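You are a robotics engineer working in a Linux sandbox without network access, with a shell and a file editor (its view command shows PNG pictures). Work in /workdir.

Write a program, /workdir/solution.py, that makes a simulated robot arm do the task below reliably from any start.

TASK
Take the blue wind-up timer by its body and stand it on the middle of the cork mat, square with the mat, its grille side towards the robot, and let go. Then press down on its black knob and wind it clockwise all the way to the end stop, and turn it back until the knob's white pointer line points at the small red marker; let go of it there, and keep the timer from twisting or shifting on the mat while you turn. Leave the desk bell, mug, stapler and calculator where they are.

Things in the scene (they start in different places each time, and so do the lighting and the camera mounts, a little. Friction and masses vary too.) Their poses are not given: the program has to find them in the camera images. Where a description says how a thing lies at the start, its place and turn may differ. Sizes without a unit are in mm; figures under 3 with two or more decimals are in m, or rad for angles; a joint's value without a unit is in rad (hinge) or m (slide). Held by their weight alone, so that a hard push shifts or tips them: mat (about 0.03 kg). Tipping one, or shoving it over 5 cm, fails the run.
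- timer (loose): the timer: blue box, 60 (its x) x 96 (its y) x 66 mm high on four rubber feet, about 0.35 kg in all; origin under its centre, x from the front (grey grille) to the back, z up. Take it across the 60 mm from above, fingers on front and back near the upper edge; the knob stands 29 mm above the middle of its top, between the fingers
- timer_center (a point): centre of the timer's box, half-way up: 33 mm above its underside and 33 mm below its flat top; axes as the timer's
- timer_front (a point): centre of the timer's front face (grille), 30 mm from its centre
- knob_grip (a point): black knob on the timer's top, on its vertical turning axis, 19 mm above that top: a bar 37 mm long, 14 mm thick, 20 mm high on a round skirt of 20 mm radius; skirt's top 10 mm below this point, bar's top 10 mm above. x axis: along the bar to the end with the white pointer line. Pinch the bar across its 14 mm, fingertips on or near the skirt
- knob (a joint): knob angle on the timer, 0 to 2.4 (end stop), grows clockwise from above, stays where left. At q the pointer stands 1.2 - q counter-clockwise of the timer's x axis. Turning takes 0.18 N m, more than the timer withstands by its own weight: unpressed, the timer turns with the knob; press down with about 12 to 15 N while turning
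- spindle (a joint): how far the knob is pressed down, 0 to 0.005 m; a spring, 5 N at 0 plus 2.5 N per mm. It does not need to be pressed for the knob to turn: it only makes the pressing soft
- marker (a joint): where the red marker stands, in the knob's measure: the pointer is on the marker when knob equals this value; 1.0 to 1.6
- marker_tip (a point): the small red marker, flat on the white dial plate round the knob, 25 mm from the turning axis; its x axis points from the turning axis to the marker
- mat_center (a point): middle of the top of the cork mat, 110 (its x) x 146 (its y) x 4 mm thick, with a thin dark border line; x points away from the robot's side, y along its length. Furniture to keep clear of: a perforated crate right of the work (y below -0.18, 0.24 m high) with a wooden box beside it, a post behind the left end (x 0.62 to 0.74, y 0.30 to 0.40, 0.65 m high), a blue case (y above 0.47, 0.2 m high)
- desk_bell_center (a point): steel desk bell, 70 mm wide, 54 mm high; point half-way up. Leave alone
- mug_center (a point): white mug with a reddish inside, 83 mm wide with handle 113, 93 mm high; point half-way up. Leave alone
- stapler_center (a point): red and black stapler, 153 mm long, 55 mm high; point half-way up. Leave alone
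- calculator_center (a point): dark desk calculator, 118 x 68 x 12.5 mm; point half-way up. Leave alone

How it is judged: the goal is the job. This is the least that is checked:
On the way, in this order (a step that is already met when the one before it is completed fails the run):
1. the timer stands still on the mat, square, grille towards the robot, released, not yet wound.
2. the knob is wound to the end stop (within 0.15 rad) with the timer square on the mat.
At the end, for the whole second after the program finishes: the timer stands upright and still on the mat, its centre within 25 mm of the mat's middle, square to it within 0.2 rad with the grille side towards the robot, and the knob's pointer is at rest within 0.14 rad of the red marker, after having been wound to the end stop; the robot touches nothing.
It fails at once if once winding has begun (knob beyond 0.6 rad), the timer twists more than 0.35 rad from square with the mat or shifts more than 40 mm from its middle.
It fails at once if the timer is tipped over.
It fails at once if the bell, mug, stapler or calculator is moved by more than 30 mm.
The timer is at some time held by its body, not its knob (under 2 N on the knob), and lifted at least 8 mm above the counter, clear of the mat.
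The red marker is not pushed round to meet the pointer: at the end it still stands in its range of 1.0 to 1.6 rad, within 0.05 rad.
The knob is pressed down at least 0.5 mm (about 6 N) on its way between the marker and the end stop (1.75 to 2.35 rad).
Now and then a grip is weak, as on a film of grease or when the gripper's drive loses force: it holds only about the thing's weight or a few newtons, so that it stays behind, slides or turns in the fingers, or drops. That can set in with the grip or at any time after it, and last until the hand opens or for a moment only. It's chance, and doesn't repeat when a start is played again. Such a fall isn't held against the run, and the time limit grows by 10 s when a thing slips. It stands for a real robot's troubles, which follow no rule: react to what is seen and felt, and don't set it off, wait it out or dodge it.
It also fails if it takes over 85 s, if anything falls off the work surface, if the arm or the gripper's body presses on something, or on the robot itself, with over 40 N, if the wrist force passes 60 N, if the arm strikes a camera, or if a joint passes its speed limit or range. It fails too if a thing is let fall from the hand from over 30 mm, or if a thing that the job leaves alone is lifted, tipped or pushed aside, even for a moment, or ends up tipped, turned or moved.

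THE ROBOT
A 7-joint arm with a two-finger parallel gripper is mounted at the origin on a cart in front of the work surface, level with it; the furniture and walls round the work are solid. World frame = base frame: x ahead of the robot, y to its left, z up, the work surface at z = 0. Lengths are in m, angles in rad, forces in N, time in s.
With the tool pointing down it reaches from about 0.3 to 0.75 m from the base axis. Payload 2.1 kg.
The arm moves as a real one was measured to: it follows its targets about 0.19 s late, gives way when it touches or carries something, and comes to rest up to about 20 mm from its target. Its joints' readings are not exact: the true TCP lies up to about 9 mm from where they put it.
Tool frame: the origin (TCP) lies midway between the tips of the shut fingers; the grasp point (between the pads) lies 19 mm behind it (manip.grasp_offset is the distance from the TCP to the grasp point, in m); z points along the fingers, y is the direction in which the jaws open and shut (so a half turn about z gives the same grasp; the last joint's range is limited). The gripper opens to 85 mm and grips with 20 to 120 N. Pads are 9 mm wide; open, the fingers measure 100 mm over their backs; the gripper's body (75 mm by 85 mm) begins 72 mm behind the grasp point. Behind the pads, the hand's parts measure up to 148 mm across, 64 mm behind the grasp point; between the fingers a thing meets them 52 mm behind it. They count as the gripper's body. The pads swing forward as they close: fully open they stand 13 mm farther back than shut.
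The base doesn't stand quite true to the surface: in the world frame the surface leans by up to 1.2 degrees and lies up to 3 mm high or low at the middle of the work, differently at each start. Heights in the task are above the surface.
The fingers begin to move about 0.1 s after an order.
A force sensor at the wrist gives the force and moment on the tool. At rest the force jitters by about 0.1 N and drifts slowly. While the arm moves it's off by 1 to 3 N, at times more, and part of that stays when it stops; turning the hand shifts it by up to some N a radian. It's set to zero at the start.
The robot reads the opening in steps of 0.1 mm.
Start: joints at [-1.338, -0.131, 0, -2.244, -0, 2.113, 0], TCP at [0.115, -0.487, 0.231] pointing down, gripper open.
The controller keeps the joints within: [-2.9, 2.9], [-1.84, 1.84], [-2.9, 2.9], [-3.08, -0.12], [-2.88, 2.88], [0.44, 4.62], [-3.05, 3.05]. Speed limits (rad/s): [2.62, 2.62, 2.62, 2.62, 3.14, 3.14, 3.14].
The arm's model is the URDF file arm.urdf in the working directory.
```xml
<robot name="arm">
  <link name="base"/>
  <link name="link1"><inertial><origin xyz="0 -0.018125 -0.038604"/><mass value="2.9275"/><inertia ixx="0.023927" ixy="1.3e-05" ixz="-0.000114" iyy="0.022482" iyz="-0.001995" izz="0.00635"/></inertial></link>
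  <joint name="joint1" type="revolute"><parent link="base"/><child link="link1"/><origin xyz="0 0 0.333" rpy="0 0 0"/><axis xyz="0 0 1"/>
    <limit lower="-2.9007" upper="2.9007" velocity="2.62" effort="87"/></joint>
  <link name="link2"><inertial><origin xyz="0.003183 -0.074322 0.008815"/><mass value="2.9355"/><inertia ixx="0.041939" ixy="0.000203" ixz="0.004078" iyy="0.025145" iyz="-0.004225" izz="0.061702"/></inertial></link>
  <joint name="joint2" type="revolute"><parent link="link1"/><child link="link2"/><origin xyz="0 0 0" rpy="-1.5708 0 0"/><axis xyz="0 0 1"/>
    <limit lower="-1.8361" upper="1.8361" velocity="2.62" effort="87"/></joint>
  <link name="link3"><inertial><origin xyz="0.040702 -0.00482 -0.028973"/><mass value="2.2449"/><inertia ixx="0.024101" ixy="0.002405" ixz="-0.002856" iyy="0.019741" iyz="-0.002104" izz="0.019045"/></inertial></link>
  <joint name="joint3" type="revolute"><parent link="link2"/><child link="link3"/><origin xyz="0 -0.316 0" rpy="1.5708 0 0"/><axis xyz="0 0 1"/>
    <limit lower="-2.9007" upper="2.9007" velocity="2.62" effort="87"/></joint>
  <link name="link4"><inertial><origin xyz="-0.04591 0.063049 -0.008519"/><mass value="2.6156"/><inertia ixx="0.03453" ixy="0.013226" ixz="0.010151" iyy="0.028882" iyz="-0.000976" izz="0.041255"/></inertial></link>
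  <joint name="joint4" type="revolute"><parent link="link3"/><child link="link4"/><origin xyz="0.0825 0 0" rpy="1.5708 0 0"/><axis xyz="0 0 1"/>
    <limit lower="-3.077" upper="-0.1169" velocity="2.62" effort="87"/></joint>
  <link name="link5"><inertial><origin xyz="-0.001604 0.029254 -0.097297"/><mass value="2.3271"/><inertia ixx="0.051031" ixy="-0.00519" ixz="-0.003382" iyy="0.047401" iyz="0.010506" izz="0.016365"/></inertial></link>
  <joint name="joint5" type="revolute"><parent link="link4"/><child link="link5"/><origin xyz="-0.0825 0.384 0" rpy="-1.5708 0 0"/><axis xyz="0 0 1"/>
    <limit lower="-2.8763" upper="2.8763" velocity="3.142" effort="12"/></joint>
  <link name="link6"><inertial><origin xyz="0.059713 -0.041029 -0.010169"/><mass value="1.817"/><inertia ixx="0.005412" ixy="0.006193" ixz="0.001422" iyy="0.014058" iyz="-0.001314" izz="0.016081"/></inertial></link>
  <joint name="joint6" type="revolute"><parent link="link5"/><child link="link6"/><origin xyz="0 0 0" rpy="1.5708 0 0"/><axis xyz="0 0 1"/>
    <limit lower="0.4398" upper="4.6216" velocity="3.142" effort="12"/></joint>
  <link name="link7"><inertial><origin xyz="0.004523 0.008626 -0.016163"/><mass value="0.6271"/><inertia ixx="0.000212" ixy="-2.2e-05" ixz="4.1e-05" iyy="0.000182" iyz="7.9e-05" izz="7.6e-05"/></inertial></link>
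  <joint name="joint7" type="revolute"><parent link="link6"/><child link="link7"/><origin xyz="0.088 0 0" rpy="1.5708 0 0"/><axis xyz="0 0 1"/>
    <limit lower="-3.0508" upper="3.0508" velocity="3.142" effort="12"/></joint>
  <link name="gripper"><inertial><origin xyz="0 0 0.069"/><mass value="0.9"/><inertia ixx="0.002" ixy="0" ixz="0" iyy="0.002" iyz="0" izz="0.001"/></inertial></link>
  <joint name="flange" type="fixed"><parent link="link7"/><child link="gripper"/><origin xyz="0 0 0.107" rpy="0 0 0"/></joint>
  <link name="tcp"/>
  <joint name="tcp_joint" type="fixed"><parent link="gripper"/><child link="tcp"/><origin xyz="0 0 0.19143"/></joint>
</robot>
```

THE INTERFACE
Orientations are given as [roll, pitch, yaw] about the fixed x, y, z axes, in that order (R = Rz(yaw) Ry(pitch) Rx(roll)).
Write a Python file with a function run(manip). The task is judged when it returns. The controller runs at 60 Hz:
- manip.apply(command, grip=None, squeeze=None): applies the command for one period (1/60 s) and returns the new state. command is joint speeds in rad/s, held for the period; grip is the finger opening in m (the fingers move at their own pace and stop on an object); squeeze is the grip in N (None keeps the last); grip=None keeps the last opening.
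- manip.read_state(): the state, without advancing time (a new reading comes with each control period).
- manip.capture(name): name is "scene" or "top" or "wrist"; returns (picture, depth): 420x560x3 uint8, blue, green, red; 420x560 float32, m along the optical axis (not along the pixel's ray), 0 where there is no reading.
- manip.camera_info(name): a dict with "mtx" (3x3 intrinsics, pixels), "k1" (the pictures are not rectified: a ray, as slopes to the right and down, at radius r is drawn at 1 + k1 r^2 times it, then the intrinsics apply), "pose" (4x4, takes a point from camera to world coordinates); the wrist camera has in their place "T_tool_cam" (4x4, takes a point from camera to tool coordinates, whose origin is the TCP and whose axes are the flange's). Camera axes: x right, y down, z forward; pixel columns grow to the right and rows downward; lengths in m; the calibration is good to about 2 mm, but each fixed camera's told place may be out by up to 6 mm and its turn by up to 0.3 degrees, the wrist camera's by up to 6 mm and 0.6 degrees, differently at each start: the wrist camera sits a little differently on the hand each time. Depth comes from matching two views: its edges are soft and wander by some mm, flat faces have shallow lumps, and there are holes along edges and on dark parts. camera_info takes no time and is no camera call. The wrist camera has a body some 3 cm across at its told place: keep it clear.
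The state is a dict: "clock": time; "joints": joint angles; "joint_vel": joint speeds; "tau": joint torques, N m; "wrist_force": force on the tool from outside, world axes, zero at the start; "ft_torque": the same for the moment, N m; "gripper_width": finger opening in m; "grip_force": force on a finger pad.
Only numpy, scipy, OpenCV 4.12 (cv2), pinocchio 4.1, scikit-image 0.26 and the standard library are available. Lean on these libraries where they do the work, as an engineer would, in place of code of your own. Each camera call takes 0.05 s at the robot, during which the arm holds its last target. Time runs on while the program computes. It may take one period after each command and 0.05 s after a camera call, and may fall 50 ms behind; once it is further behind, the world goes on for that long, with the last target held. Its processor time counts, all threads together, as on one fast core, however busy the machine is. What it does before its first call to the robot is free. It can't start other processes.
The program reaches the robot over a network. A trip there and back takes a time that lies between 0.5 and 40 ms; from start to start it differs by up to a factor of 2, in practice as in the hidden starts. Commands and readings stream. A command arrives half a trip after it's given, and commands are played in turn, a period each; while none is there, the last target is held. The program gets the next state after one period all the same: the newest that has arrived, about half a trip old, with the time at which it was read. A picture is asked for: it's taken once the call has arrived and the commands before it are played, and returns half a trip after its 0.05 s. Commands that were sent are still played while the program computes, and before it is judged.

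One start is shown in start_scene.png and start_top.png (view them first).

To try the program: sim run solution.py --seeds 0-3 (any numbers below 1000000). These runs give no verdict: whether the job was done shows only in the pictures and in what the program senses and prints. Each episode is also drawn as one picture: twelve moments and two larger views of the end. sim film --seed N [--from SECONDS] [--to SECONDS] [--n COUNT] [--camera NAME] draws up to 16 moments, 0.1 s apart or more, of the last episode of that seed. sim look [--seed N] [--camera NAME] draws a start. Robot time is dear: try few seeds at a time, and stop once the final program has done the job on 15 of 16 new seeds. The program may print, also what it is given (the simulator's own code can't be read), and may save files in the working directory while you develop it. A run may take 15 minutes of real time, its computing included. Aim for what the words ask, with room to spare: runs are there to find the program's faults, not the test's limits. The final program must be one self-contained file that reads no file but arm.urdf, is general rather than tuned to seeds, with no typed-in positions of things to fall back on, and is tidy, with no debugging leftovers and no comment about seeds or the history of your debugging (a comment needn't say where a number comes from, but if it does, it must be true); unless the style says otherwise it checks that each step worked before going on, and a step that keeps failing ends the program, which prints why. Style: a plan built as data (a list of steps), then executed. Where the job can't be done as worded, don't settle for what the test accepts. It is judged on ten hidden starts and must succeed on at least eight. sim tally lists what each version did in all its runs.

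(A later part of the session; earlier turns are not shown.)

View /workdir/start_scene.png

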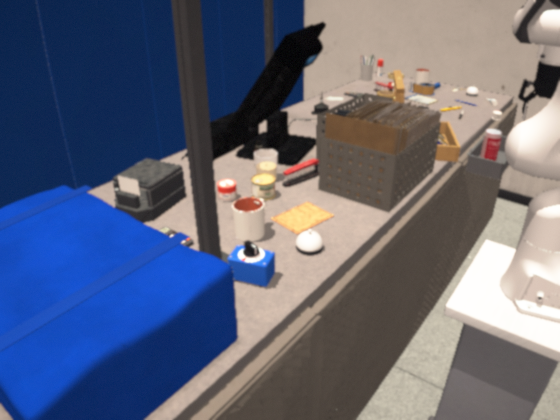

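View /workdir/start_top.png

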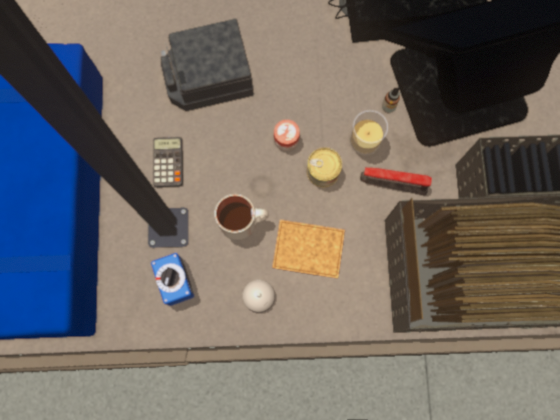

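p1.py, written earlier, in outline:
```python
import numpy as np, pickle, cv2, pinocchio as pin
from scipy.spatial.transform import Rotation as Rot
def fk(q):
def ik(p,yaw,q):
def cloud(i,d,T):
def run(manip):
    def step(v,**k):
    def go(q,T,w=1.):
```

```bash
cd /workdir; cat > solution.py <<'E'
"""Stand the timer on the mat, wind its knob to the end stop and set it back to the red marker.

The job is the list PLAN at the end of this file; run() executes it.

Everything is expressed in the counter frame: the base frame, tilted so that the counter is z = 0.
A hand pose is [x, y, z, yaw, lean, roll] of the pinch point, just behind the fingertips. Without
lean the hand points down; lean tips it about the jaws' axis, to keep clear of the furniture.
"""
import itertools
from collections import Counter, deque, namedtuple

import cv2
import numpy as np
import pinocchio as pin
from scipy import ndimage
from scipy.spatial.transform import Rotation

cv2.setNumThreads(1)

# The things (m, rad)
TIMER_SIZE = np.array([0.060, 0.096])
TIMER_HEIGHT = 0.066
SCREWS = np.array([x + 1j * y for x in (-0.023, 0.023) for y in (-0.041, 0.041)])
SKIRT_TOP, BAR_TOP, MARKER_TOP = 0.009, 0.029, 0.003    # above the timer's top
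BAR_THICKNESS = 0.014
POINTER_AT_ZERO, END_STOP = 1.2, 2.4
MAT_SIZE = np.array([0.110, 0.146])
MAT_THICKNESS = 0.004
MUG_HEIGHT, LOW_THING_HEIGHT = 0.093, 0.055
WORK_AREA = np.array([[0.35, -0.18], [0.80, 0.47]])     # where the timer and mat are searched for

# How the job is done (m, rad, N, s)
DT = 1 / 60
PINCH = 0.010                   # the pinch point lies this far behind the TCP
HOVER = 0.145                   # height at which the empty hand travels
BODY_DEPTH = 0.017              # pinch point below the timer's top, along the fingers
CARRY_LIFTS = (0.024, 0.075, 0.115)
OPEN_WIDE, OPEN_BODY, OPEN_KNOB = 0.085, 0.076, 0.027
SQUEEZE_BODY, SQUEEZE_KNOB = 70.0, 70.0
PRESS = 13.5
STOP_TORQUE = 0.13              # rise over the running torque that marks the end stop, N m
BUMP_FORCE = 18.0
CLEARANCE = 0.018
TIME_LIMIT, SLIP_ALLOWANCE = 85.0, 10.0

Thing = namedtuple("Thing", "top yaw")      # middle of its top face, direction of its x axis


class StepFailed(Exception):
    """A step did not achieve what it is for."""


def require(condition, reason):
    if not condition:
        raise StepFailed(reason)


# ---------------------------------------------------------------- geometry

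def wrap(angle, period=2 * np.pi):
    return (angle + period / 2) % period - period / 2


def turned(yaw, x, y, z=0.0):
    """The vector (x, y, z) turned about the vertical; the arguments broadcast."""
    c, s = np.cos(yaw), np.sin(yaw)
    return np.stack(np.broadcast_arrays(c * x - s * y, s * x + c * y, z), axis=-1)


def make_pose(point, yaw, lean=0.0):
    return np.stack(np.broadcast_arrays(*np.moveaxis(point, -1, 0), yaw, lean, 0.0), axis=-1)


def at_height(pose, z):
    pose = np.array(pose)
    pose[..., 2] = z
    return pose


def rotation(pose):
    return Rotation.from_euler("ZYX", pose[..., 3:] + [0, 0, np.pi]).as_matrix()


def combinations(*axes):
    return [a.ravel() for a in np.meshgrid(*axes, indexing="ij")]


def ease(u):
    u = np.clip(u, 0, 1)
    return u * u * (3 - 2 * u)


def deadband(value, width):
    return value - np.clip(value, -width, width)


def fit_counter(points):
    """Unit normal and a point of the plane near z = 0 on which most of the points lie."""
    design = np.c_[points[:, :2], np.ones(len(points))]
    plane = np.zeros(3)
    for band in (0.03, 0.012, 0.006, 0.003, 0.002, 0.002):
        near = abs(design @ plane - points[:, 2]) < band
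        require(near.sum() > 100, "the counter is not in view")
        plane = np.linalg.lstsq(design[near], points[near, 2], rcond=None)[0]
    normal = np.r_[-plane[:2], 1]
    return normal / np.linalg.norm(normal), points[near].mean(axis=0)


# ---------------------------------------------------------------- the arm

class Arm:
    """Pose and force control round the arm's soft, late and sticky joint controller."""

    JOINT_STIFFNESS = np.diag([40., 30, 50, 25, 35, 25, 10])
    JOINT_DAMPING = np.diag([4., 6, 5, 5, 3, 2, 1])
    HAND_STIFFNESS = np.diag([400., 400, 400, 15, 15, 15])
    HAND_DAMPING = np.diag([37., 37, 37, 2, 2, 2])
    FRICTION = np.array([0.5, 0.85, 0.5, 0.65, 0.55, 0.65, 0.33])    # the part compensated, N m
    DELAY = 6                   # periods from a command to the first reading that shows it
    MAX_COMMAND = 2.0           # rad/s

    def __init__(self, manip):
        self.model = pin.buildModelFromUrdf("arm.urdf")
        self.flange, self.tcp = self.model.getFrameId("gripper"), self.model.getFrameId("tcp")
        tcp = self.model.frames[self.tcp]
        behind = tcp.placement * pin.SE3(np.eye(3), np.array([0, 0, -PINCH]))
        self.pinch = self.model.addFrame(
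            pin.Frame("pinch", tcp.parentJoint, self.tcp, behind, pin.FrameType.OP_FRAME))
        self.data = self.model.createData()
        self.manip = manip
        self.state = manip.read_state()
        self.counter = pin.SE3.Identity()
        self.target = np.array(self.state["joints"])
        self.wanted = deque([self.target.copy()] * self.DELAY, self.DELAY)
        self.pose = self.pose_of(self.target, 0.0)
        self.integral, self.friction_sign = np.zeros(7), np.zeros(7)
        self.wrenches = deque([np.zeros(6)], 15)
        self.wrench_zero = np.zeros(6)
        self.opening, self.squeeze = OPEN_WIDE, SQUEEZE_BODY
        self.press = None       # downward force to hold; None under pure position control

    @property
    def width(self):
        return self.state["gripper_width"]

    def placement(self, joints, frame):
        pin.framesForwardKinematics(self.model, self.data, np.asarray(joints))
        return self.counter.actInv(self.data.oMf[frame])

    def jacobian(self, joints, frame):
        return pin.computeFrameJacobian(self.model, self.data, joints, frame, pin.LOCAL_WORLD_ALIGNED)

    def pose_of(self, joints, near_yaw):
        hand = self.placement(joints, self.pinch)
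        yaw, lean, roll = Rotation.from_matrix(hand.rotation).as_euler("ZYX")
        return np.r_[hand.translation, near_yaw + wrap(yaw - near_yaw), lean, wrap(roll - np.pi)]

    def measured(self):
        return self.pose_of(self.state["joints"], self.pose[3])

    def level(self, normal, point):
        """Tilt the counter frame about a point so that the given plane becomes z = 0."""
        tilt = pin.exp3(np.cross([0, 0, 1], normal))
        self.counter = self.counter * pin.SE3(tilt, point - tilt @ np.r_[point[:2], 0])
        self.pose = self.pose_of(self.wanted[-1], self.pose[3])

    def wrench(self, samples=5):
        return np.mean(list(self.wrenches)[-samples:], axis=0) - self.wrench_zero

    def tare(self):
        self.wait(0.25)
        self.wrench_zero = np.mean(self.wrenches, axis=0)

    def twist_torque(self):
        """Outside moment about the vertical through the pinch point."""
        wrench = self.wrench()
        lever = rotation(self.pose)[:, 2] * PINCH
        return wrench[5] + np.cross(lever, wrench[:3])[2]

    def solve(self, pose):
        """Joints for a pose next to the last one, with the elbow kept upright."""
        goal = self.counter * pin.SE3(rotation(pose), pose[:3])
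        joints = self.wanted[-1].copy()
        for _ in range(2):
            hand = self.counter * self.placement(joints, self.pinch)
            error = np.r_[goal.translation - hand.translation, pin.log3(goal.rotation @ hand.rotation.T)]
            jac = self.jacobian(joints, self.pinch)
            upright = -0.02 * joints * np.eye(7)[2]
            joints += upright + jac.T @ np.linalg.solve(jac @ jac.T + 1e-5 * np.eye(6), error - jac @ upright)
        return np.clip(joints, self.model.lowerPositionLimit + 0.08, self.model.upperPositionLimit - 0.08)

    def tick(self, pose):
        """One control period: lead the target by what damping, friction and load take from it."""
        joints = self.solve(pose)
        speed = (joints - self.wanted[-1]) / DT
        error = self.wanted[0] - self.state["joints"]
        calm = 1 / (1 + (abs(self.wanted[1] - self.wanted[0]) / DT / 0.15) ** 2)
        error *= np.r_[[calm[:6].min()] * 6, calm.min()]    # at speed the error is mostly lateness
        self.wanted.append(joints)
        self.pose = pose

        jac = self.jacobian(joints, self.flange)
        stiffness = self.JOINT_STIFFNESS + jac.T @ self.HAND_STIFFNESS @ jac
        torque = (self.JOINT_DAMPING + jac.T @ self.HAND_DAMPING @ jac) @ speed
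        if self.press is not None:
            # The force error takes the place of the height error and of half the sideways error.
            jac = self.jacobian(joints, self.pinch)[:3]
            give = np.linalg.solve(stiffness, jac.T)
            excess = deadband(self.wrench()[:3] - [0, 0, self.press], np.array([1.5, 1.5, 0.0]))
            error += give @ (0.5 * excess - np.linalg.solve(jac @ give, jac @ error * [0.5, 0.5, 1]))
            torque -= jac[2] * self.press
        drive = speed + 2 * deadband(error, 0.0004)
        self.friction_sign = np.clip(self.friction_sign + np.clip(drive / 0.01, -0.25, 0.25), -1, 1)
        self.integral = np.clip(self.integral + 3 * DT * stiffness @ error, -10, 10)
        torque += self.FRICTION * self.friction_sign + self.integral
        target = np.clip(joints + 0.5 * error + np.linalg.solve(stiffness, torque),
                         self.model.lowerPositionLimit + 0.02, self.model.upperPositionLimit - 0.02)
        command = np.clip((target - self.target) / DT, -self.MAX_COMMAND, self.MAX_COMMAND)
        self.target += command * DT
        self.state = self.manip.apply(command, grip=self.opening, squeeze=self.squeeze)
        self.wrenches.append(np.r_[self.state["wrist_force"], self.state["ft_torque"]])

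    def wait(self, seconds):
        for _ in range(round(seconds / DT)):
            self.tick(self.pose)

    def settle(self, tolerance, timeout=1.0):
        for _ in range(round(timeout / DT)):
            self.tick(self.pose)
            error = (self.measured() - self.pose) * [1, 1, 1, 0.1, 0.1, 0.1]
            if np.linalg.norm(error) < tolerance and max(abs(self.state["joint_vel"])) < 0.02:
                break

    def follow(self, path, speed=0.3, turn_rate=1.15, watch=None):
        """Move smoothly through a row of poses at the given mean speeds, calling watch on the way."""
        steps = np.diff(path, axis=0)
        distances = np.linalg.norm(steps[:, :3], axis=1) + 0.3 * abs(steps[:, 4])
        times = np.r_[0, np.cumsum(np.hypot(distances / speed, steps[:, 3] / turn_rate) + 1e-6)]
        duration = max(times[-1], 0.3 + 2.0 * np.sqrt(distances.sum()), np.sqrt(abs(steps[:, 3]).sum()))
        limit = max(BUMP_FORCE, np.linalg.norm(self.wrench()[:3]) + 10)
        for u in np.linspace(0, 1, round(duration / DT) + 1)[1:]:
            self.tick(np.array([np.interp(ease(u) * times[-1], times, axis) for axis in path.T]))
            require(np.linalg.norm(self.wrench()[:3]) < limit, "the hand met something")
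            if watch:
                watch()

    def move(self, pose, **options):
        self.follow(np.array([self.pose, pose]), **options)

    def touch_down(self, force, lowest, watch=None):
        """Sink slowly until pushed up by the force; False if that does not happen above lowest."""
        while self.wrench()[2] < force:
            if self.measured()[2] < lowest or self.pose[2] < lowest - 0.01:
                return False
            self.tick(at_height(self.pose, self.pose[2] - 0.011 * DT))
            if watch:
                watch()
        return True

    def close(self, squeeze):
        self.opening, self.squeeze = 0.0, squeeze
        self.wait(0.3)
        for _ in range(12):
            before = self.width
            self.wait(0.12)
            if abs(self.width - before) < 0.00025:
                break

    def open(self, opening):
        self.opening = opening
        for _ in range(30):
            self.wait(0.05)
            if self.width > opening - 0.002:
                return
        raise StepFailed("the fingers do not open")


# ---------------------------------------------------------------- seeing

class Camera:
    def __init__(self, manip, name):
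        info = manip.camera_info(name)
        matrix = np.array(info["mtx"])
        self.focal, self.centre, self.k1 = matrix.diagonal()[:2], matrix[:2, 2], info["k1"]
        self.mount = pin.SE3(np.array(info["T_tool_cam" if name == "wrist" else "pose"]))
        slopes = drawn = (np.dstack(np.meshgrid(range(560), range(420))) - self.centre) / self.focal
        for _ in range(4):
            slopes = drawn / self.distortion(slopes)
        self.rays = np.dstack([slopes, np.ones((420, 560))])

    def distortion(self, slopes):
        return 1 + self.k1 * (slopes[..., :1] ** 2 + slopes[..., 1:] ** 2)


class View:
    """A picture with its points in the counter frame (NaN where there is no depth)."""

    def __init__(self, camera, carrier, picture, depth):
        self.camera, self.picture = camera, picture
        self.place = carrier * camera.mount
        depth = np.where(depth > 0, depth, np.nan)[..., None]
        self.points = (camera.rays * depth) @ self.place.rotation.T + self.place.translation

    def plan_view(self, centre, radius, cell):
        """The picture laid on the level plane through centre, and each cell's place as x + iy."""
        x, y = np.meshgrid(*[np.arange(-radius, radius, cell)] * 2)
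        seen = (np.dstack([x, y, 0 * x]) + centre - self.place.translation) @ self.place.rotation
        slopes = seen[..., :2] / seen[..., 2:]
        pixels = slopes * self.camera.distortion(slopes) * self.camera.focal + self.camera.centre
        picture = cv2.remap(self.picture, pixels.astype(np.float32), None, cv2.INTER_LINEAR)
        return picture, x + 1j * y + complex(*centre[:2])

    def counter(self):
        points = self.points[::3, ::3]
        return fit_counter(points[in_work_area(points) & ~is_cork(self.picture[::3, ::3])])


def in_work_area(points):
    return np.all((points[..., :2] > WORK_AREA[0]) & (points[..., :2] < WORK_AREA[1]), axis=-1)


def has_colour(picture, hue, spread, saturation, value):
    h, s, v = cv2.split(cv2.cvtColor(picture, cv2.COLOR_BGR2HSV))
    return (abs(wrap(h.astype(np.float32) - hue, 180)) <= spread) & (s > saturation) & (v > value)


def is_blue(picture):
    return has_colour(picture, 107, 14, 95, 45)


def is_cork(picture):
    return has_colour(picture, 17, 10, 90, 70)


def is_red(picture):
    return has_colour(picture, 2, 10, 120, 30)


def blobs(mask, least, most=np.inf):
    """Masks of the connected regions that have between least and most pixels, largest first."""
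    _, labels, stats, _ = cv2.connectedComponentsWithStats(mask.astype(np.uint8))
    areas = stats[:, cv2.CC_STAT_AREA]
    return [labels == i for i in np.argsort(-areas) if i and least <= areas[i] <= most]


def match_rectangle(outlines, size, tolerance):
    """Of several sets of points, the one whose bounding rectangle has the size, as a Thing."""
    best, found = tolerance, None
    for points in outlines:
        centre, sides, angle = cv2.minAreaRect(points[:, :2].astype(np.float32))
        misfit = abs(np.sort(sides) - size).max()
        if misfit < best:
            yaw = np.radians(angle + 90 * (sides[0] > sides[1]))
            best, found = misfit, Thing(np.r_[centre, np.median(points[:, 2])], wrap(yaw, np.pi))
    return found


def find_roughly(view, colour, size, height):
    """A coloured rectangle whose top is at a known height, anywhere in the work area."""
    rays = view.camera.rays @ view.place.rotation.T
    eye = view.place.translation
    points = eye + rays * (height - eye[2]) / rays[..., 2:]
    mask = colour(view.picture) & in_work_area(points) & ~(view.points[..., 2] > height + 0.04)
    return match_rectangle([points[b] for b in blobs(ndimage.binary_opening(mask), 150)], size, 0.03)


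def find_mat(view, guess):
    near = np.linalg.norm(view.points - guess.top, axis=2) < 0.09
    heights = view.points[near & is_cork(view.picture), 2]
    if len(heights) < 500:
        return None
    height = np.median(heights)
    picture, places = view.plan_view(np.r_[guess.top[:2], height], 0.125, 0.0007)
    saturation = cv2.cvtColor(picture, cv2.COLOR_BGR2HSV)[..., 1]
    cork = is_cork(picture)
    counter = ~cork & ~is_blue(picture) & (picture.max(axis=2) > 70)
    edge = (np.median(saturation[cork]) + np.median(saturation[counter])) / 2
    mask = ndimage.binary_closing(has_colour(picture, 17, 10, edge, 60), iterations=2)
    mask = ndimage.binary_opening(mask, iterations=3)
    outlines = [np.c_[places[b].real, places[b].imag, np.full(b.sum(), height)] for b in blobs(mask, 3000)]
    return match_rectangle(outlines, MAT_SIZE, 0.007)


def find_timer(view, guess):
    """The timer, by the screws in the corners of its top; of its two yaws, that nearer the guess."""
    offsets = view.points - guess.top
    near = (np.hypot(offsets[..., 0], offsets[..., 1]) < 0.1) & (abs(offsets[..., 2]) < 0.04)
    heights = view.points[near & is_blue(view.picture), 2]
    if len(heights) < 300:
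        return None
    height = np.percentile(heights, 75)
    height = np.median(heights[abs(heights - height) < 0.003])
    picture, places = view.plan_view(np.r_[guess.top[:2], height], 0.1, 0.0005)
    spots = np.array([places[b].mean() for b in blobs(~is_blue(picture), 35, 160)])
    fits = []
    for (a, b), (i, j) in itertools.product(itertools.combinations(spots, 2), itertools.permutations(SCREWS, 2)):
        turn = (b - a) / (j - i)
        if abs(abs(b - a) - abs(j - i)) > 0.003 or abs(wrap(np.angle(turn) - guess.yaw)) > np.pi / 2:
            continue
        screw, spot = np.nonzero(abs((a + (SCREWS - i) * turn)[:, None] - spots) < 0.004)
        model, seen = SCREWS[screw], spots[spot]
        turn = np.vdot(model - model.mean(), seen - seen.mean())
        centre = seen.mean() - model.mean() * turn / abs(turn)
        if is_blue(picture[abs(places - centre) < 0.015][None]).mean() < 0.1:
            fits.append((len(seen) - 10 * abs(centre - complex(*guess.top[:2])), centre, turn))
    if not fits:
        return None
    _, centre, turn = max(fits, key=lambda fit: fit[0])
    return Thing(np.array([centre.real, centre.imag, height]), guess.yaw + wrap(np.angle(turn) - guess.yaw))


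def find_marker(view, timer):
    """Direction from the knob's axis to the red marker."""
    picture, places = view.plan_view(timer.top + [0, 0, MARKER_TOP], 0.035, 0.0004)
    places -= complex(*timer.top[:2])
    marks = blobs(is_red(picture) & (abs(abs(places) - 0.025) < 0.007), 80)
    return np.angle(places[marks[0]].mean()) if marks else None


def find_pointer(view, timer):
    """Direction of the white line on the knob's bar: a bright streak that runs out from the axis."""
    picture, places = view.plan_view(timer.top + [0, 0, BAR_TOP], 0.025, 0.00025)
    places -= complex(*timer.top[:2])
    grey, inside = picture.min(axis=2), abs(places) < 0.02
    bright = grey > 0.6 * np.percentile(grey[abs(places) < 0.009], 98)
    for streak in blobs(ndimage.binary_opening(bright & inside, iterations=2), 300, 1600):
        middle = places[streak].mean()
        spread = places[streak] - middle
        moment = np.mean(spread ** 2)
        skew = wrap(np.angle(moment) / 2 - np.angle(middle), np.pi)
        if abs(moment) > 0.6 * np.mean(abs(spread) ** 2) and abs(skew) < 0.3 and 0.006 < abs(middle) < 0.014:
            return np.angle(middle) + 0.7 * skew
    return None


def knob_angle(direction, timer):
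    """A direction on the dial, in the knob's measure."""
    return POINTER_AT_ZERO - wrap(direction - timer.yaw)


# ---------------------------------------------------------------- keeping clear

def hand_spheres(opening):
    """Spheres (x, y, z, radius in the tool frame) that cover the hand, its camera and the wrist."""
    half = opening / 2
    finger = [(0, half + 0.003, -0.008, 0.006), (0, half + 0.003, -0.024, 0.006),
              (0, half + 0.005, -0.040, 0.009)]
    for x in (-0.009, 0.009):
        finger += [(x, half + 0.008, -0.052, 0.010), (x, half + 0.024, -0.058, 0.008),
                   (x, half / 2 + 0.042, -0.080, 0.009), (x, 0.058, -0.100, 0.010)]
    body = [(0, 0, z, 0.043) for z in (-0.125, -0.155, -0.185)]
    wrist = [(0, 0, z, 0.048) for z in (-0.215, -0.25, -0.29, -0.335)]
    camera, wrist_handle = (-0.064, -0.022, -0.175, 0.027), (0.05, 0.05, -0.215, 0.032)
    return np.array(finger + [(x, -y, z, r) for x, y, z, r in finger] + body + wrist + [camera, wrist_handle])


class Obstacles:
    """Height map of all but the timer, kept as the sideways distance to it at each height."""

    CELL, LAYER, LAYERS = 0.0025, 0.005, 64
    CORNER, SHAPE = np.array([0.2, -0.6]), (300, 520)

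    def __init__(self, view, timer):
        self.shift = np.zeros(2)    # from where the arm finds things to where the top camera does
        cells = (view.points[..., :2] - self.CORNER) / self.CELL
        local = abs(turned(-timer.yaw, *np.moveaxis(view.points - timer.top, -1, 0)))
        on_timer = np.all(local < np.r_[TIMER_SIZE / 2 + 0.016, 0.07], axis=2)
        use = np.all((cells >= 0) & (cells < self.SHAPE), axis=2) & (view.points[..., 2] > 0.018) & ~on_timer
        cells = tuple(cells[use].astype(int).T)
        heights, red = np.zeros(self.SHAPE), np.zeros(self.SHAPE, bool)
        np.maximum.at(heights, cells, view.points[use, 2])
        red[cells] = has_colour(view.picture, 5, 10, 80, 25)[use]
        heights = ndimage.grey_closing(heights, 3)
        inside_mug = ndimage.binary_erosion(ndimage.binary_closing(red, iterations=2), iterations=8)
        for thing in blobs(heights > 0, 60, 4000):      # depth rounds off thin rims and small tops
            least = MUG_HEIGHT if inside_mug[thing].any() else LOW_THING_HEIGHT
            if heights[thing].max() < 0.12:
                thing = ndimage.binary_dilation(thing, iterations=2)
                heights[thing] = np.maximum(heights[thing], least)
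        self.distance = self.CELL * np.array([
            cv2.distanceTransform((heights <= k * self.LAYER).astype(np.uint8), cv2.DIST_L2, 5)
            for k in range(self.LAYERS)])

    def gap(self, centres, radii, below):
        """Least sideways gap of each row of upright cylinders that reach below their centres."""
        cells = ((centres[..., :2] + self.shift - self.CORNER) / self.CELL).astype(int)
        cells = np.clip(cells, 0, np.array(self.SHAPE) - 1)
        layers = np.clip((centres[..., 2] - below - 0.012) / self.LAYER, 0, self.LAYERS - 1).astype(int)
        return (self.distance[layers, cells[..., 0], cells[..., 1]] - radii).min(axis=-1)

    def hand_gap(self, poses, opening):
        """Gap between the robot and the obstacles at each pose; -1 where the pose is out of reach."""
        flat = poses.reshape(-1, 6)
        axes, spheres = rotation(flat), hand_spheres(opening)
        centres = flat[:, None, :3] + (spheres[:, :3] + [0, 0, PINCH]) @ axes.transpose(0, 2, 1)
        along = axes[..., 2]
        head = flat[:, :3] - (0.298 - PINCH) * along
        bearing = np.arctan2(head[:, 1], head[:, 0])
        left = np.cross(turned(bearing, 1.0, 0.0), along)
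        left /= np.linalg.norm(left, axis=1, keepdims=True)
        wrist = head + 0.088 * np.cross(left, along)
        centres = np.concatenate([centres, np.stack([wrist, wrist + 0.075 * left], axis=1)], axis=1)
        radii = np.r_[spheres[:, 3], 0.06, 0.055]
        stretch = np.linalg.norm(wrist - [0, 0, 0.333], axis=1)
        reachable = (0.25 < stretch) & (stretch < 0.685) & (abs(bearing - flat[:, 3]) < 2.8)
        return np.where(reachable, self.gap(centres, radii, radii), -1).reshape(poses.shape[:-1])

    def timer_gap(self, tops, yaws):
        x, y = combinations([-0.015, 0.015], [-0.033, -0.011, 0.011, 0.033])
        return self.gap(tops[..., None, :] + turned(np.asarray(yaws)[..., None], x, y), 0.019, TIMER_HEIGHT)


def crowding(gap, wanted=CLEARANCE):
    """Cost of a gap that is smaller than wanted; it rises steeply as the gap closes."""
    return 150 * np.maximum(wanted - gap, 0) + 1500 * np.maximum(wanted / 3 - gap, 0)


def plan_path(start, goal, gap_of, wanted):
    """The best of a family of curves between two poses, and whether it is clear."""
    u = np.linspace(0, 1, 25)[:, None]
    bends = [np.zeros(3)] + [turned(a, r, 0.0) for r in (0.09, 0.2) for a in np.arange(6) * np.pi / 3]
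    bends = make_pose(np.array(bends), 0.0)[:, None]
    lines = np.repeat([start + u * (goal - start)], 3, axis=0)
    lines[1, :, 3] = start[3] + ease(1.5 * u[:, 0]) * (goal - start)[3]           # turn early
    lines[2, :, 3] = start[3] + ease(1.5 * u[:, 0] - 0.5) * (goal - start)[3]     # turn late
    direct = gap_of(lines[0])
    wanted = np.minimum(wanted, np.minimum(direct[0] + 0.08 * u[:, 0], direct[-1] + 0.08 * u[::-1, 0]) - 0.002)
    if np.all(direct >= wanted):
        return lines[0], True
    curves = 3 * u * (1 - u) * ((1 - u) * bends[:, None] + u * bends[None])
    paths = (lines[:, None, None] + curves).reshape(-1, len(u), 6)
    steps = np.diff(paths, axis=1)
    times = np.hypot(np.linalg.norm(steps[..., :3], axis=2) / 0.25, steps[..., 3]).sum(axis=1)
    lack = np.maximum(wanted - gap_of(paths), 0).max(axis=1)
    best = np.argmin(times + 400 * lack)
    return paths[best], lack[best] < 0.006


def plan_look(obstacles, start, point, height, then_yaw=None, sweep=0.0):
    """A pose from which the wrist camera sees the point, also after turning the hand by sweep."""
    bearings = [np.pi + 0.13 - sweep / 2] if sweep else [2.5, 3.0, 3.48, 3.9]
    yaw, bearing, radius, lean = combinations(np.arange(-2.8, 3.4, 0.2), bearings, [0.045, 0.06, 0.075],
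                                              [0.0] if sweep else [-0.3, -0.15, 0.0, 0.15])
    aside = turned(yaw - bearing, radius, 0.0) - turned(yaw, (height - point[2]) * np.tan(lean), 0.0)
    poses = at_height(make_pose(point - aside, yaw, lean), height)
    swept = poses[:, None] + np.linspace(0, sweep, 7 if sweep else 1)[:, None] * np.eye(6)[3]
    eye = poses[:, :3] + rotation(poses) @ [-0.064, -0.022, -0.16]
    cost = (abs(yaw - start[3]) + 3 * abs(lean) + 15 * np.linalg.norm((eye - point)[:, :2], axis=1)
            + crowding(obstacles.hand_gap(swept, OPEN_WIDE).min(axis=1), 0.035))
    if then_yaw is not None:
        cost += abs(yaw + sweep - then_yaw)
    return poses[np.argmin(cost)]


def plan_winding(obstacles, tops, yaw):
    """For each place of the timer: the lean with which to turn its knob, its cost and the gap."""
    leans = -np.arange(0, 0.65, 0.1)
    pinch = tops[:, None, None] + [0, 0, SKIRT_TOP + PINCH]
    poses = make_pose(pinch, yaw + np.linspace(-1.25, 1.25, 15), leans[:, None])
    gaps = obstacles.hand_gap(poses, OPEN_KNOB).min(axis=2)
    costs = crowding(gaps) + 3 * abs(leans)
    best = np.arange(len(tops)), costs.argmin(axis=1)
    return leans[best[1]], costs[best], gaps[best]


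def body_pose(top, yaw, lean, along):
    """The hand's pose on the timer's body, taking it this far along from its middle."""
    return make_pose(top + turned(yaw, along, 0.0, -BODY_DEPTH * np.cos(lean)), yaw, lean)


def plan_transfer(obstacles, start, timer, mat):
    """The pose in which to take the timer, where to stand it, and the hand's yaw there.

    The hand is upright and the timer goes to the mat's middle unless something is in the way.
    """
    def column_gap(poses):
        column = np.stack([poses + rise * np.eye(6)[2] for rise in (0, 0.05)])
        return obstacles.hand_gap(column, OPEN_BODY).min(axis=0)

    radius, angle = combinations([0.006, 0.012, 0.017], np.arange(8) * np.pi / 4)
    shifts = np.vstack([np.zeros(3), turned(angle, radius, 0.0)])
    tops = mat.top + [0, 0, TIMER_HEIGHT] + shifts
    place_cost = (250 * np.linalg.norm(shifts, axis=1) + plan_winding(obstacles, tops, mat.yaw)[1]
                  + crowding(obstacles.timer_gap(tops, mat.yaw), 0.01))
    lean, along = combinations(np.linspace(-0.7, 0.7, 11), np.linspace(-0.024, 0.024, 5))
    options = []
    for side in np.pi * np.array([-1.5, -0.5, 0.5, 1.5]):
        yaw = wrap(timer.yaw) + side
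        takes = body_pose(timer.top, yaw, lean, along)
        take_gap = column_gap(takes)
        if take_gap.max() > -1:
            put_gap = column_gap(body_pose(tops[:, None], mat.yaw + wrap(side), lean, along))
            cost = (crowding(take_gap) + crowding(put_gap) + place_cost[:, None] + 3 * abs(lean)
                    + 60 * abs(along) + 0.2 * (abs(yaw - start[3]) + abs(mat.yaw + wrap(side) - yaw)))
            i, j = np.unravel_index(cost.argmin(), cost.shape)
            options.append((cost[i, j], min(take_gap[j], put_gap[i, j]), takes[j], tops[i], wrap(side)))
    require(options, "the timer is out of reach")
    _, gap, take, top, side = min(options, key=lambda option: option[0])
    require(gap > -0.004, "there is no room for the hand at the timer or at the mat")
    return take, Thing(top, mat.yaw), mat.yaw + side


# ---------------------------------------------------------------- the steps

class Job:
    """What is known so far, and the steps. Each step raises StepFailed unless it worked."""

    def __init__(self, manip):
        self.arm = Arm(manip)
        self.manip = manip
        self.top_camera, self.wrist_camera = Camera(manip, "top"), Camera(manip, "wrist")
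        self.obstacles = self.timer = self.mat = None
        self.surveyed = None                    # timer and mat as the top camera has them
        self.take_pose = self.goal = self.put_yaw = self.held_width = None
        self.knob = self.marker = None          # both in the knob's measure
        self.wound = False
        self.deadline = TIME_LIMIT

    def snapshot(self):
        """The tool's place, and the wrist camera's picture and depth."""
        return (self.arm.placement(self.arm.state["joints"], self.arm.tcp), *self.manip.capture("wrist"))

    def view(self):
        return View(self.wrist_camera, *self.snapshot())

    def travel(self, pose, tolerance=0.005):
        opening = self.arm.opening
        path, _ = plan_path(self.arm.pose, pose, lambda p: self.obstacles.hand_gap(p, opening), 0.035)
        self.arm.follow(path)
        self.arm.settle(tolerance)

    def rise(self):
        if self.arm.pose[2] < HOVER - 0.005:
            self.arm.move(at_height(self.arm.pose, HOVER))

    def see_timer(self, view):
        timer = find_timer(view, self.timer)
        require(timer, "the timer's top is not in view")
        self.timer = timer

    def look_at_timer(self, then_yaw=None):
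        self.travel(plan_look(self.obstacles, self.arm.pose, self.timer.top, HOVER + 0.01, then_yaw))
        view = self.view()
        self.see_timer(view)
        return view

    def orient_timer(self, marker):
        """Tell back from front: over its whole range the marker lies on the side away from the grille."""
        require(marker is not None, "the red marker is not in view")
        self.timer = self.timer._replace(yaw=marker + wrap(self.timer.yaw - marker, np.pi))
        self.marker = knob_angle(marker, self.timer)
        require(0.85 < self.marker < 1.75, "the red marker is not where it can be")

    def require_grip(self, condition, reason):
        if not condition:
            self.deadline = TIME_LIMIT + SLIP_ALLOWANCE
        require(condition, reason)

    def survey(self):
        shot = self.manip.capture("top")
        self.arm.level(*View(self.top_camera, self.arm.counter.inverse(), *shot).counter())
        view = View(self.top_camera, self.arm.counter.inverse(), *shot)
        self.timer = find_roughly(view, lambda picture: ndimage.binary_closing(is_blue(picture), iterations=14),
                                  TIMER_SIZE, TIMER_HEIGHT)
        self.mat = find_roughly(view, is_cork, MAT_SIZE, MAT_THICKNESS)
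        require(self.timer, "the top camera does not see the timer")
        require(self.mat, "the top camera does not see the mat")
        self.surveyed = self.timer, self.mat
        self.obstacles = Obstacles(view, self.timer)

    def swing_in(self):
        """Swing round the base, short of the counter's furniture, until the hand faces the work."""
        start, middle = self.arm.pose, (self.timer.top + self.mat.top) / 2
        u = np.linspace(0, 1, 25)
        bearings = np.linspace(np.arctan2(start[1], start[0]), np.arctan2(middle[1], middle[0]), len(u))
        radii = np.hypot(*start[:2]) + ease(2 * u) * (0.36 - np.hypot(*start[:2]))
        path = make_pose(turned(bearings, radii, 0.0, start[2] + 0.06 * np.sin(np.pi * u)),
                         start[3] + bearings - bearings[0])
        self.arm.follow(path + (1 - u[:, None]) * (start - path[0]), speed=0.5)

    def calibrate(self):
        """See the timer before and after a turn of the hand: what differs is the camera's misplacement."""
        arm, camera, sweep = self.arm, self.wrist_camera, 1.7
        self.travel(plan_look(self.obstacles, arm.pose, self.timer.top, HOVER + 0.025, sweep=sweep))
        shots = [self.snapshot()]
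        arm.move(arm.pose + sweep * np.eye(6)[3])
        arm.settle(0.005)
        shots.append(self.snapshot())
        change = (shots[0][0].rotation - shots[1][0].rotation)[:2, :2]

        first, second = (View(camera, *shot).counter()[0] for shot in shots)
        tilt = np.linalg.solve(change, (second - first)[:2])
        require(np.linalg.norm(tilt) < 0.03, "the two views disagree about the counter")
        camera.mount.rotation = pin.exp3(np.array([tilt[1], -tilt[0], 0])) @ camera.mount.rotation
        first, second = (find_timer(View(camera, *shot), self.timer) for shot in shots)
        require(first and second, "the timer's top is not in view")
        shift = np.linalg.solve(change, (second.top - first.top)[:2])
        require(np.linalg.norm(shift) < 0.016, "the two views disagree about the timer")
        camera.mount.translation = camera.mount.translation + np.r_[shift, 0]

        before = arm.counter
        arm.level(*View(camera, *shots[1]).counter())
        views = [View(camera, arm.counter.actInv(before * tool), *images) for tool, *images in shots]
        self.see_timer(views[1])
        markers = [find_marker(view, self.timer) for view in views]
        self.orient_timer(markers[0] if markers[1] is None else markers[1])
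        self.obstacles.shift = (self.surveyed[0].top - self.timer.top)[:2]

    def locate_mat(self):
        self.travel(plan_look(self.obstacles, self.arm.pose, self.mat.top, HOVER + 0.045))
        mat = find_mat(self.view(), self.mat)
        require(mat, "the mat's outline is not in view")
        self.mat = mat

    def take_timer(self):
        arm = self.arm
        if self.take_pose is not None:          # it has been handled since it was last seen
            view = self.look_at_timer()
            self.orient_timer(find_marker(view, self.timer))
            self.mat = find_mat(view, self.mat) or self.mat
        self.take_pose, self.goal, self.put_yaw = plan_transfer(self.obstacles, arm.pose, self.timer, self.mat)
        arm.opening = OPEN_BODY
        self.travel(at_height(self.take_pose, HOVER))
        arm.move(self.take_pose, speed=0.08)
        arm.settle(0.0015)
        arm.close(SQUEEZE_BODY)
        self.held_width = arm.width
        require(abs(arm.width - TIMER_SIZE[0]) < 0.005, "the fingers did not close on the timer's body")

    def watch_timer(self):
        """Keep track of the held timer, and open at once if it is gone, so as not to catch its knob."""
        hand, taken = self.arm.measured(), self.take_pose
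        turn = hand[3] - taken[3]
        self.timer = Thing(hand[:3] + turned(turn, *(self.timer.top - taken[:3])), self.timer.yaw + turn)
        self.take_pose = hand
        held = self.arm.width > self.held_width - 0.003
        if not held:
            self.arm.opening = OPEN_BODY
            self.timer.top[2] = TIMER_HEIGHT
        self.require_grip(held, "the timer slipped out of the fingers")

    def see_held_timer(self):
        """Look at the timer in the hand; returns how far it has slid down."""
        self.arm.settle(0.004, timeout=0.5)
        self.watch_timer()
        expected = self.timer.top[2]
        self.timer = find_timer(self.view(), self.timer) or self.timer
        return expected - self.timer.top[2]

    def lift_timer(self):
        arm = self.arm
        rest = arm.pose
        arm.move(at_height(rest, rest[2] + CARRY_LIFTS[0]), watch=self.watch_timer)
        self.require_grip(self.see_held_timer() < 0.008, "the timer did not come up with the hand")

    def carry_timer(self):
        """Carry it low and round the other things if there is a way, over them if not."""
        arm = self.arm
        start, hand = arm.pose, self.take_pose
        offset = turned(-hand[3], *(self.timer.top - hand[:3]))
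        twist = self.timer.yaw - hand[3]
        yaw = self.put_yaw + wrap(self.goal.yaw - twist - self.put_yaw)
        put = make_pose(self.goal.top - turned(yaw, *offset), yaw, start[4])

        def gap_of(poses):
            tops = poses[..., :3] + turned(poses[..., 3], *offset)
            return np.minimum(self.obstacles.hand_gap(poses, TIMER_SIZE[0]),
                              self.obstacles.carry_gap(tops, poses[..., 3] + twist))

        for lift in CARRY_LIFTS:
            height = put[2] + lift - MAT_THICKNESS
            begin = start if lift == CARRY_LIFTS[0] else at_height(start, height)
            path, clear = plan_path(begin, at_height(put, height), gap_of, 0.022)
            if clear:
                break
        if begin is not start:
            arm.move(begin, watch=self.watch_timer)
        arm.follow(path, speed=0.16, watch=self.watch_timer)
        if begin is not start:
            arm.move(at_height(put, put[2] + 0.02), watch=self.watch_timer)

    def set_down_timer(self):
        arm = self.arm
        self.see_held_timer()
        hand = self.take_pose
        turn = wrap(self.goal.yaw - self.timer.yaw)
        put = make_pose(self.goal.top - turned(turn, *(self.timer.top - hand[:3])), hand[3] + turn, arm.pose[4])
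        arm.move(at_height(put, put[2] + 0.007), watch=self.watch_timer)
        arm.settle(0.0015, timeout=0.5)
        arm.tare()
        landed = arm.touch_down(4.5, put[2] - 0.006, self.watch_timer)
        self.require_grip(landed, "the mat was not felt under the timer")
        arm.move(at_height(arm.pose, arm.measured()[2]))
        arm.open(OPEN_BODY)
        self.rise()

    def check_placing(self):
        view = self.look_at_timer(then_yaw=self.mat.yaw + POINTER_AT_ZERO)
        self.orient_timer(find_marker(view, self.timer))
        mat = find_mat(view, self.mat) or self.mat
        miss = np.linalg.norm((self.timer.top - mat.top - self.goal.top + self.mat.top)[:2])
        self.mat = mat
        require(miss < 0.008, f"the timer stands {miss * 1000:.0f} mm from its place")
        self.require_on_mat(0.021, 0.07)
        pointer = find_pointer(view, self.timer)
        self.knob = None if pointer is None else knob_angle(pointer, self.timer)

    def require_on_mat(self, distance, angle):
        off, twist = np.linalg.norm((self.timer.top - self.mat.top)[:2]), wrap(self.timer.yaw - self.mat.yaw)
        report = f"the timer stands {off * 1000:.1f} mm from the mat's middle, {twist:.3f} rad from square"
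        require(off < distance and abs(twist) < angle, report)
        return report

    def read_dial(self):
        view = self.look_at_timer()
        self.mat = find_mat(view, self.mat) or self.mat
        pointer = find_pointer(view, self.timer)
        require(pointer is not None, "the pointer line is not in view")
        self.knob = knob_angle(pointer, self.timer)

    def pinch_knob(self):
        arm = self.arm
        if self.knob is None:
            self.read_dial()
        leans, _, gaps = plan_winding(self.obstacles, self.timer.top[None], wrap(self.timer.yaw))
        require(gaps[0] > -0.004, "there is no room for the hand to turn the knob")
        pose = make_pose(self.timer.top + [0, 0, SKIRT_TOP + PINCH],
                         wrap(self.timer.yaw) + POINTER_AT_ZERO - self.knob, leans[0])
        arm.opening = OPEN_KNOB
        self.travel(at_height(pose, HOVER - 0.01))
        arm.move(at_height(pose, pose[2] + 0.008), speed=0.06)
        arm.settle(0.001)
        arm.tare()
        require(arm.touch_down(3.0, pose[2] - 0.012), "the knob's skirt was not felt")
        arm.move(at_height(pose, arm.measured()[2] + 0.001))
        arm.close(SQUEEZE_KNOB)
        self.held_width = arm.width
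        require(abs(arm.width - BAR_THICKNESS) < 0.002, "the fingers did not close on the knob's bar")

    def ramp_press(self, force, seconds):
        for self.arm.press in np.linspace(self.arm.press or 0.0, force, round(seconds / DT)):
            self.arm.tick(self.arm.pose)

    def press_knob(self):
        self.ramp_press(PRESS, 0.6)
        for _ in range(25):
            self.arm.wait(0.1)
            if abs(self.arm.wrench(10)[2] - PRESS) < 1.0:
                return
        raise StepFailed("the pressing force was not reached")

    def held_knob(self):
        """The knob's angle: its bar lies along the pads."""
        return knob_angle(self.arm.measured()[3], self.timer)

    def watch_knob(self):
        self.require_grip(abs(self.arm.width - self.held_width) < 0.001, "the knob turned in the fingers")
        require(self.arm.wrench(10)[2] > 8.0, "the pressing force was lost")

    def turn_knob(self, angle):
        """Turn to a knob angle, then look that the timer has stayed as it stood."""
        pose = self.arm.pose.copy()
        pose[3] = wrap(self.timer.yaw) + POINTER_AT_ZERO - angle
        self.arm.move(pose, turn_rate=0.7 / (1 + 1.5 * abs(pose[4])), watch=self.watch_knob)
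        self.arm.wait(0.25)
        self.timer = find_timer(self.view(), self.timer) or self.timer
        self.require_on_mat(0.025, 0.18)

    def wind_to_stop(self):
        if self.wound:
            return
        arm = self.arm
        if self.held_knob() < 0.4:
            self.turn_knob(0.5)
        self.turn_knob(END_STOP - 0.12)
        running = []
        while knob_angle(arm.pose[3], self.timer) < END_STOP + 0.06:
            arm.tick(arm.pose - 0.12 * DT * np.eye(6)[3])
            self.watch_knob()
            running.append(arm.twist_torque())
            if self.held_knob() > END_STOP - 0.05 and running[-1] > np.median(running) + STOP_TORQUE:
                break
        self.timer = find_timer(self.view(), self.timer) or self.timer
        require(self.held_knob() > END_STOP - 0.06, "the knob did not reach its end stop")
        self.wound = True

    def turn_to_marker(self):
        for _ in range(3):
            self.turn_knob(self.marker)
            if abs(self.held_knob() - self.marker) < 0.025:
                return
        raise StepFailed("the knob does not come to the marker")

    def let_go(self):
        """Take the load off, stand a timer that is still in the air down, open the hand and rise."""
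        arm = self.arm
        if arm.press is not None:
            self.ramp_press(1.0, 0.6)
            arm.press = None
        elif arm.opening == 0 and arm.width > 0.05 and self.timer.top[2] > TIMER_HEIGHT + 0.005:
            arm.tare()
            arm.touch_down(4.5, arm.measured()[2] - self.timer.top[2] + TIMER_HEIGHT - 0.003)
            self.timer.top[2] = TIMER_HEIGHT
        arm.open(max(arm.opening, OPEN_KNOB if arm.width < OPEN_KNOB else OPEN_BODY))
        self.knob = None
        self.rise()

    def check_result(self):
        self.read_dial()
        require(abs(self.knob - self.marker) < 0.07,
                f"the pointer is {self.knob - self.marker:.2f} rad from the marker")
        print(f"Done: knob at {self.knob:.3f}, marker at {self.marker:.3f}; {self.require_on_mat(0.025, 0.2)}.")


# ---------------------------------------------------------------- the plan

Step = namedtuple("Step", "action retry_from tries")

PLAN = [
    Step(Job.survey, Job.survey, 3),
    Step(Job.swing_in, None, 1),
    Step(Job.calibrate, Job.calibrate, 3),
    Step(Job.locate_mat, Job.locate_mat, 3),
    Step(Job.take_timer, Job.take_timer, 3),
    Step(Job.lift_timer, Job.take_timer, 3),
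    Step(Job.carry_timer, Job.take_timer, 3),
    Step(Job.set_down_timer, Job.check_placing, 3),
    Step(Job.check_placing, Job.take_timer, 3),
    Step(Job.pinch_knob, Job.pinch_knob, 3),
    Step(Job.press_knob, Job.pinch_knob, 3),
    Step(Job.wind_to_stop, Job.pinch_knob, 3),
    Step(Job.turn_to_marker, Job.pinch_knob, 3),
    Step(Job.let_go, Job.let_go, 2),
    Step(Job.check_result, Job.pinch_knob, 3),
]


def run(manip):
    job = Job(manip)
    actions = [step.action for step in PLAN]
    failures = Counter()
    index = 0
    while index < len(PLAN):
        step = PLAN[index]
        name = step.action.__name__
        try:
            step.action(job)
            index += 1
        except StepFailed as failure:
            failures[name] += 1
            print(f"{name} failed at {job.arm.state['clock']:.1f} s: {failure}")
            try:
                job.let_go()
                require(failures[name] < step.tries, f"{name} keeps failing")
                require(job.arm.state["clock"] < job.deadline - 5, "no time is left to try again")
            except StepFailed as reason:
                print(f"Stopping: {reason}")
                return
            index = actions.index(step.retry_from)
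E
python3 - <<'E'
s=open('/workdir/solution.py').read()
s=s.replace('''            for k in range(self.LAYERS)])

''','''            for k in range(self.LAYERS)])
        on_counter = in_work_area(view.points) & (abs(view.points[..., 2]) < 0.005)
        self.front_edge = np.percentile(view.points[on_counter, 0], 0.5)

''')
s=s.replace('''0.019, TIMER_HEIGHT)

''','''0.019, TIMER_HEIGHT)

    def carry_gap(self, tops, yaws):
        """As timer_gap, but the timer is also kept over the counter."""
        return np.minimum(self.timer_gap(tops, yaws), tops[..., 0] + self.shift[0] - self.front_edge - 0.025)

''')
open('/workdir/solution.py','w').write(s)
E
cat > tail.py <<'E'

# ---- development logging
import pickle,time,traceback
_run=run
def run(manip):
    np.set_printoptions(precision=4,suppress=True,linewidth=200)
    L={'log':[],'shots':[],'steps':[]};J={}
    tick=Arm.tick
    def t2(self,pose):
        tick(self,pose);L['log'].append((J.get('n'),self.state,pose,self.measured(),self.wrench(),self.press,self.target.copy(),self.twist_torque(),self.opening))
    Arm.tick=t2
    vi=View.__init__
    def v2(self,cam,car,pic,dep):
        vi(self,cam,car,pic,dep)
        if L['shots'] and any(s[3] is pic for s in L['shots'][-2:]): L['shots']=[s for s in L['shots'] if s[3] is not pic]
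        j=J['j'];L['shots'].append((J.get('n'),cam.mount.homogeneous.copy(),car.homogeneous.copy(),pic,dep,j.timer and (j.timer.top.copy(),j.timer.yaw),j.mat and tuple(j.mat)))
    View.__init__=v2
    g=globals()
    def spy(n,show):
        f=g[n]
        def w(*a,**k):
            r=f(*a,**k)
            if show(r,a): print('   ',n,show(r,a))
            return r
        g[n]=w
    for n in('find_timer','find_mat','find_pointer','find_marker'): spy(n,lambda r,a:'NONE' if r is None else '')
    spy('plan_transfer',lambda r,a:f'take {r[0]} off {(r[0][:3]-a[2].top)} shift {(r[1].top-a[3].top)[:2]} mat {a[3].top}')
    spy('plan_winding',lambda r,a:len(r[0])==1 and f'lean {r[0]} gap {r[2]}')
    spy('plan_path',lambda r,a:not r[1] and 'not clear')
    W={}
    def wrapstep(f):
        def w(job):
            J['n']=f.__name__;J['j']=job
            try: f(job)
            finally: L['steps'].append((f.__name__,round(job.arm.state['clock'],1),job.timer and np.r_[job.timer.top,job.timer.yaw],job.mat and np.r_[job.mat.top,job.mat.yaw],job.knob,job.marker,job.arm.width))
        w.__name__=f.__name__;return W.setdefault(f,w)
    PLAN[:]=[Step(wrapstep(s.action),s.retry_from and wrapstep(s.retry_from),s.tries) for s in PLAN]
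    try:_run(manip)
    except Exception: traceback.print_exc();print(traceback.format_exc())
    j=J['j'];L['wi']=manip.camera_info('wrist');L['ti']=manip.camera_info('top')
    key='%06d'%(int(abs(L['ti']['pose'][0,3])*1e7)%1000000)
    if j.obstacles:
        G=[(round(1e3*float(j.obstacles.hand_gap(l[3],l[1]['gripper_width']))),l[0]) for l in L['log'][100::12]]
        P=np.array([np.r_[l[4][:3],l[7]] for l in L['log'] if l[0] in('wind_to_stop','turn_to_marker')]or[np.zeros(4)])
        print('key',key,'mingap',min(G),'shift',j.obstacles.shift,'cam',j.wrist_camera.mount.translation-L['wi']['T_tool_cam'][:3,3],'F',P.min(0).round(2),P.max(0).round(2))
    pickle.dump(L,open(f'd/r_{key}.pkl','wb'))
E
cat > go.sh <<'E'
cat solution.py tail.py > dev.py; sim run dev.py --seeds $1
E
cat > offl.py <<'E'
import pickle,glob
from solution import *
class FM:
    def __init__(s,w,t): s.i={'wrist':w,'top':t}
    def camera_info(s,n): return s.i[n]
if __name__=='__main__':
  import p1,time
  o=pickle.load(open('d/p1.pkl','rb'));m=FM(o['wi'],o['ti']);c=Camera(m,'wrist')
  o6=pickle.load(open(glob.glob('d/p0*')[0],'rb'))
  for ti,sh in (o6['top'],(o['ti'],o['top'])):
    m=FM(o['wi'],ti);m.read_state=lambda:o6['s'];m.capture=lambda n:sh
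    j=Job(m);t=time.time();j.survey();print(j.timer,j.mat,j.obstacles.front_edge,time.time()-t)
    print(plan_transfer(j.obstacles,np.zeros(6),j.timer,j.mat),time.time()-t,plan_winding(j.obstacles,j.mat.top[None]+[0,0,.066],j.mat.yaw))
    cv2.imwrite('m.png' if ti is o['ti'] else 'm2.png',((j.obstacles.distance==0).sum(0)*4).clip(0,255).astype('u1')[::-1,::-1])
  for sh,s in o['pics']:
    t=time.time();v=View(c,j.arm.placement(s['joints'],j.arm.tcp),*sh);T=find_timer(v,j.timer);print(T,T and (find_marker(v,T),find_pointer(v,T)),find_mat(v,j.mat),time.time()-t)
E
python3 offl.py
```

```text
Traceback (most recent call last):
  File "/workdir/offl.py", line 12, in <module>
    j=Job(m);t=time.time();j.survey();print(j.timer,j.mat,j.obstacles.front_edge,time.time()-t)
                           ~~~~~~~~^^
  File "/workdir/solution.py", line 672, in survey
    require(self.timer, "the top camera does not see the timer")
    ~~~~~~~^^^^^^^^^^^^^^^^^^^^^^^^^^^^^^^^^^^^^^^^^^^^^^^^^^^^^
  File "/workdir/solution.py", line 55, in require
    raise StepFailed(reason)
solution.StepFailed: the top camera does not see the timer
```

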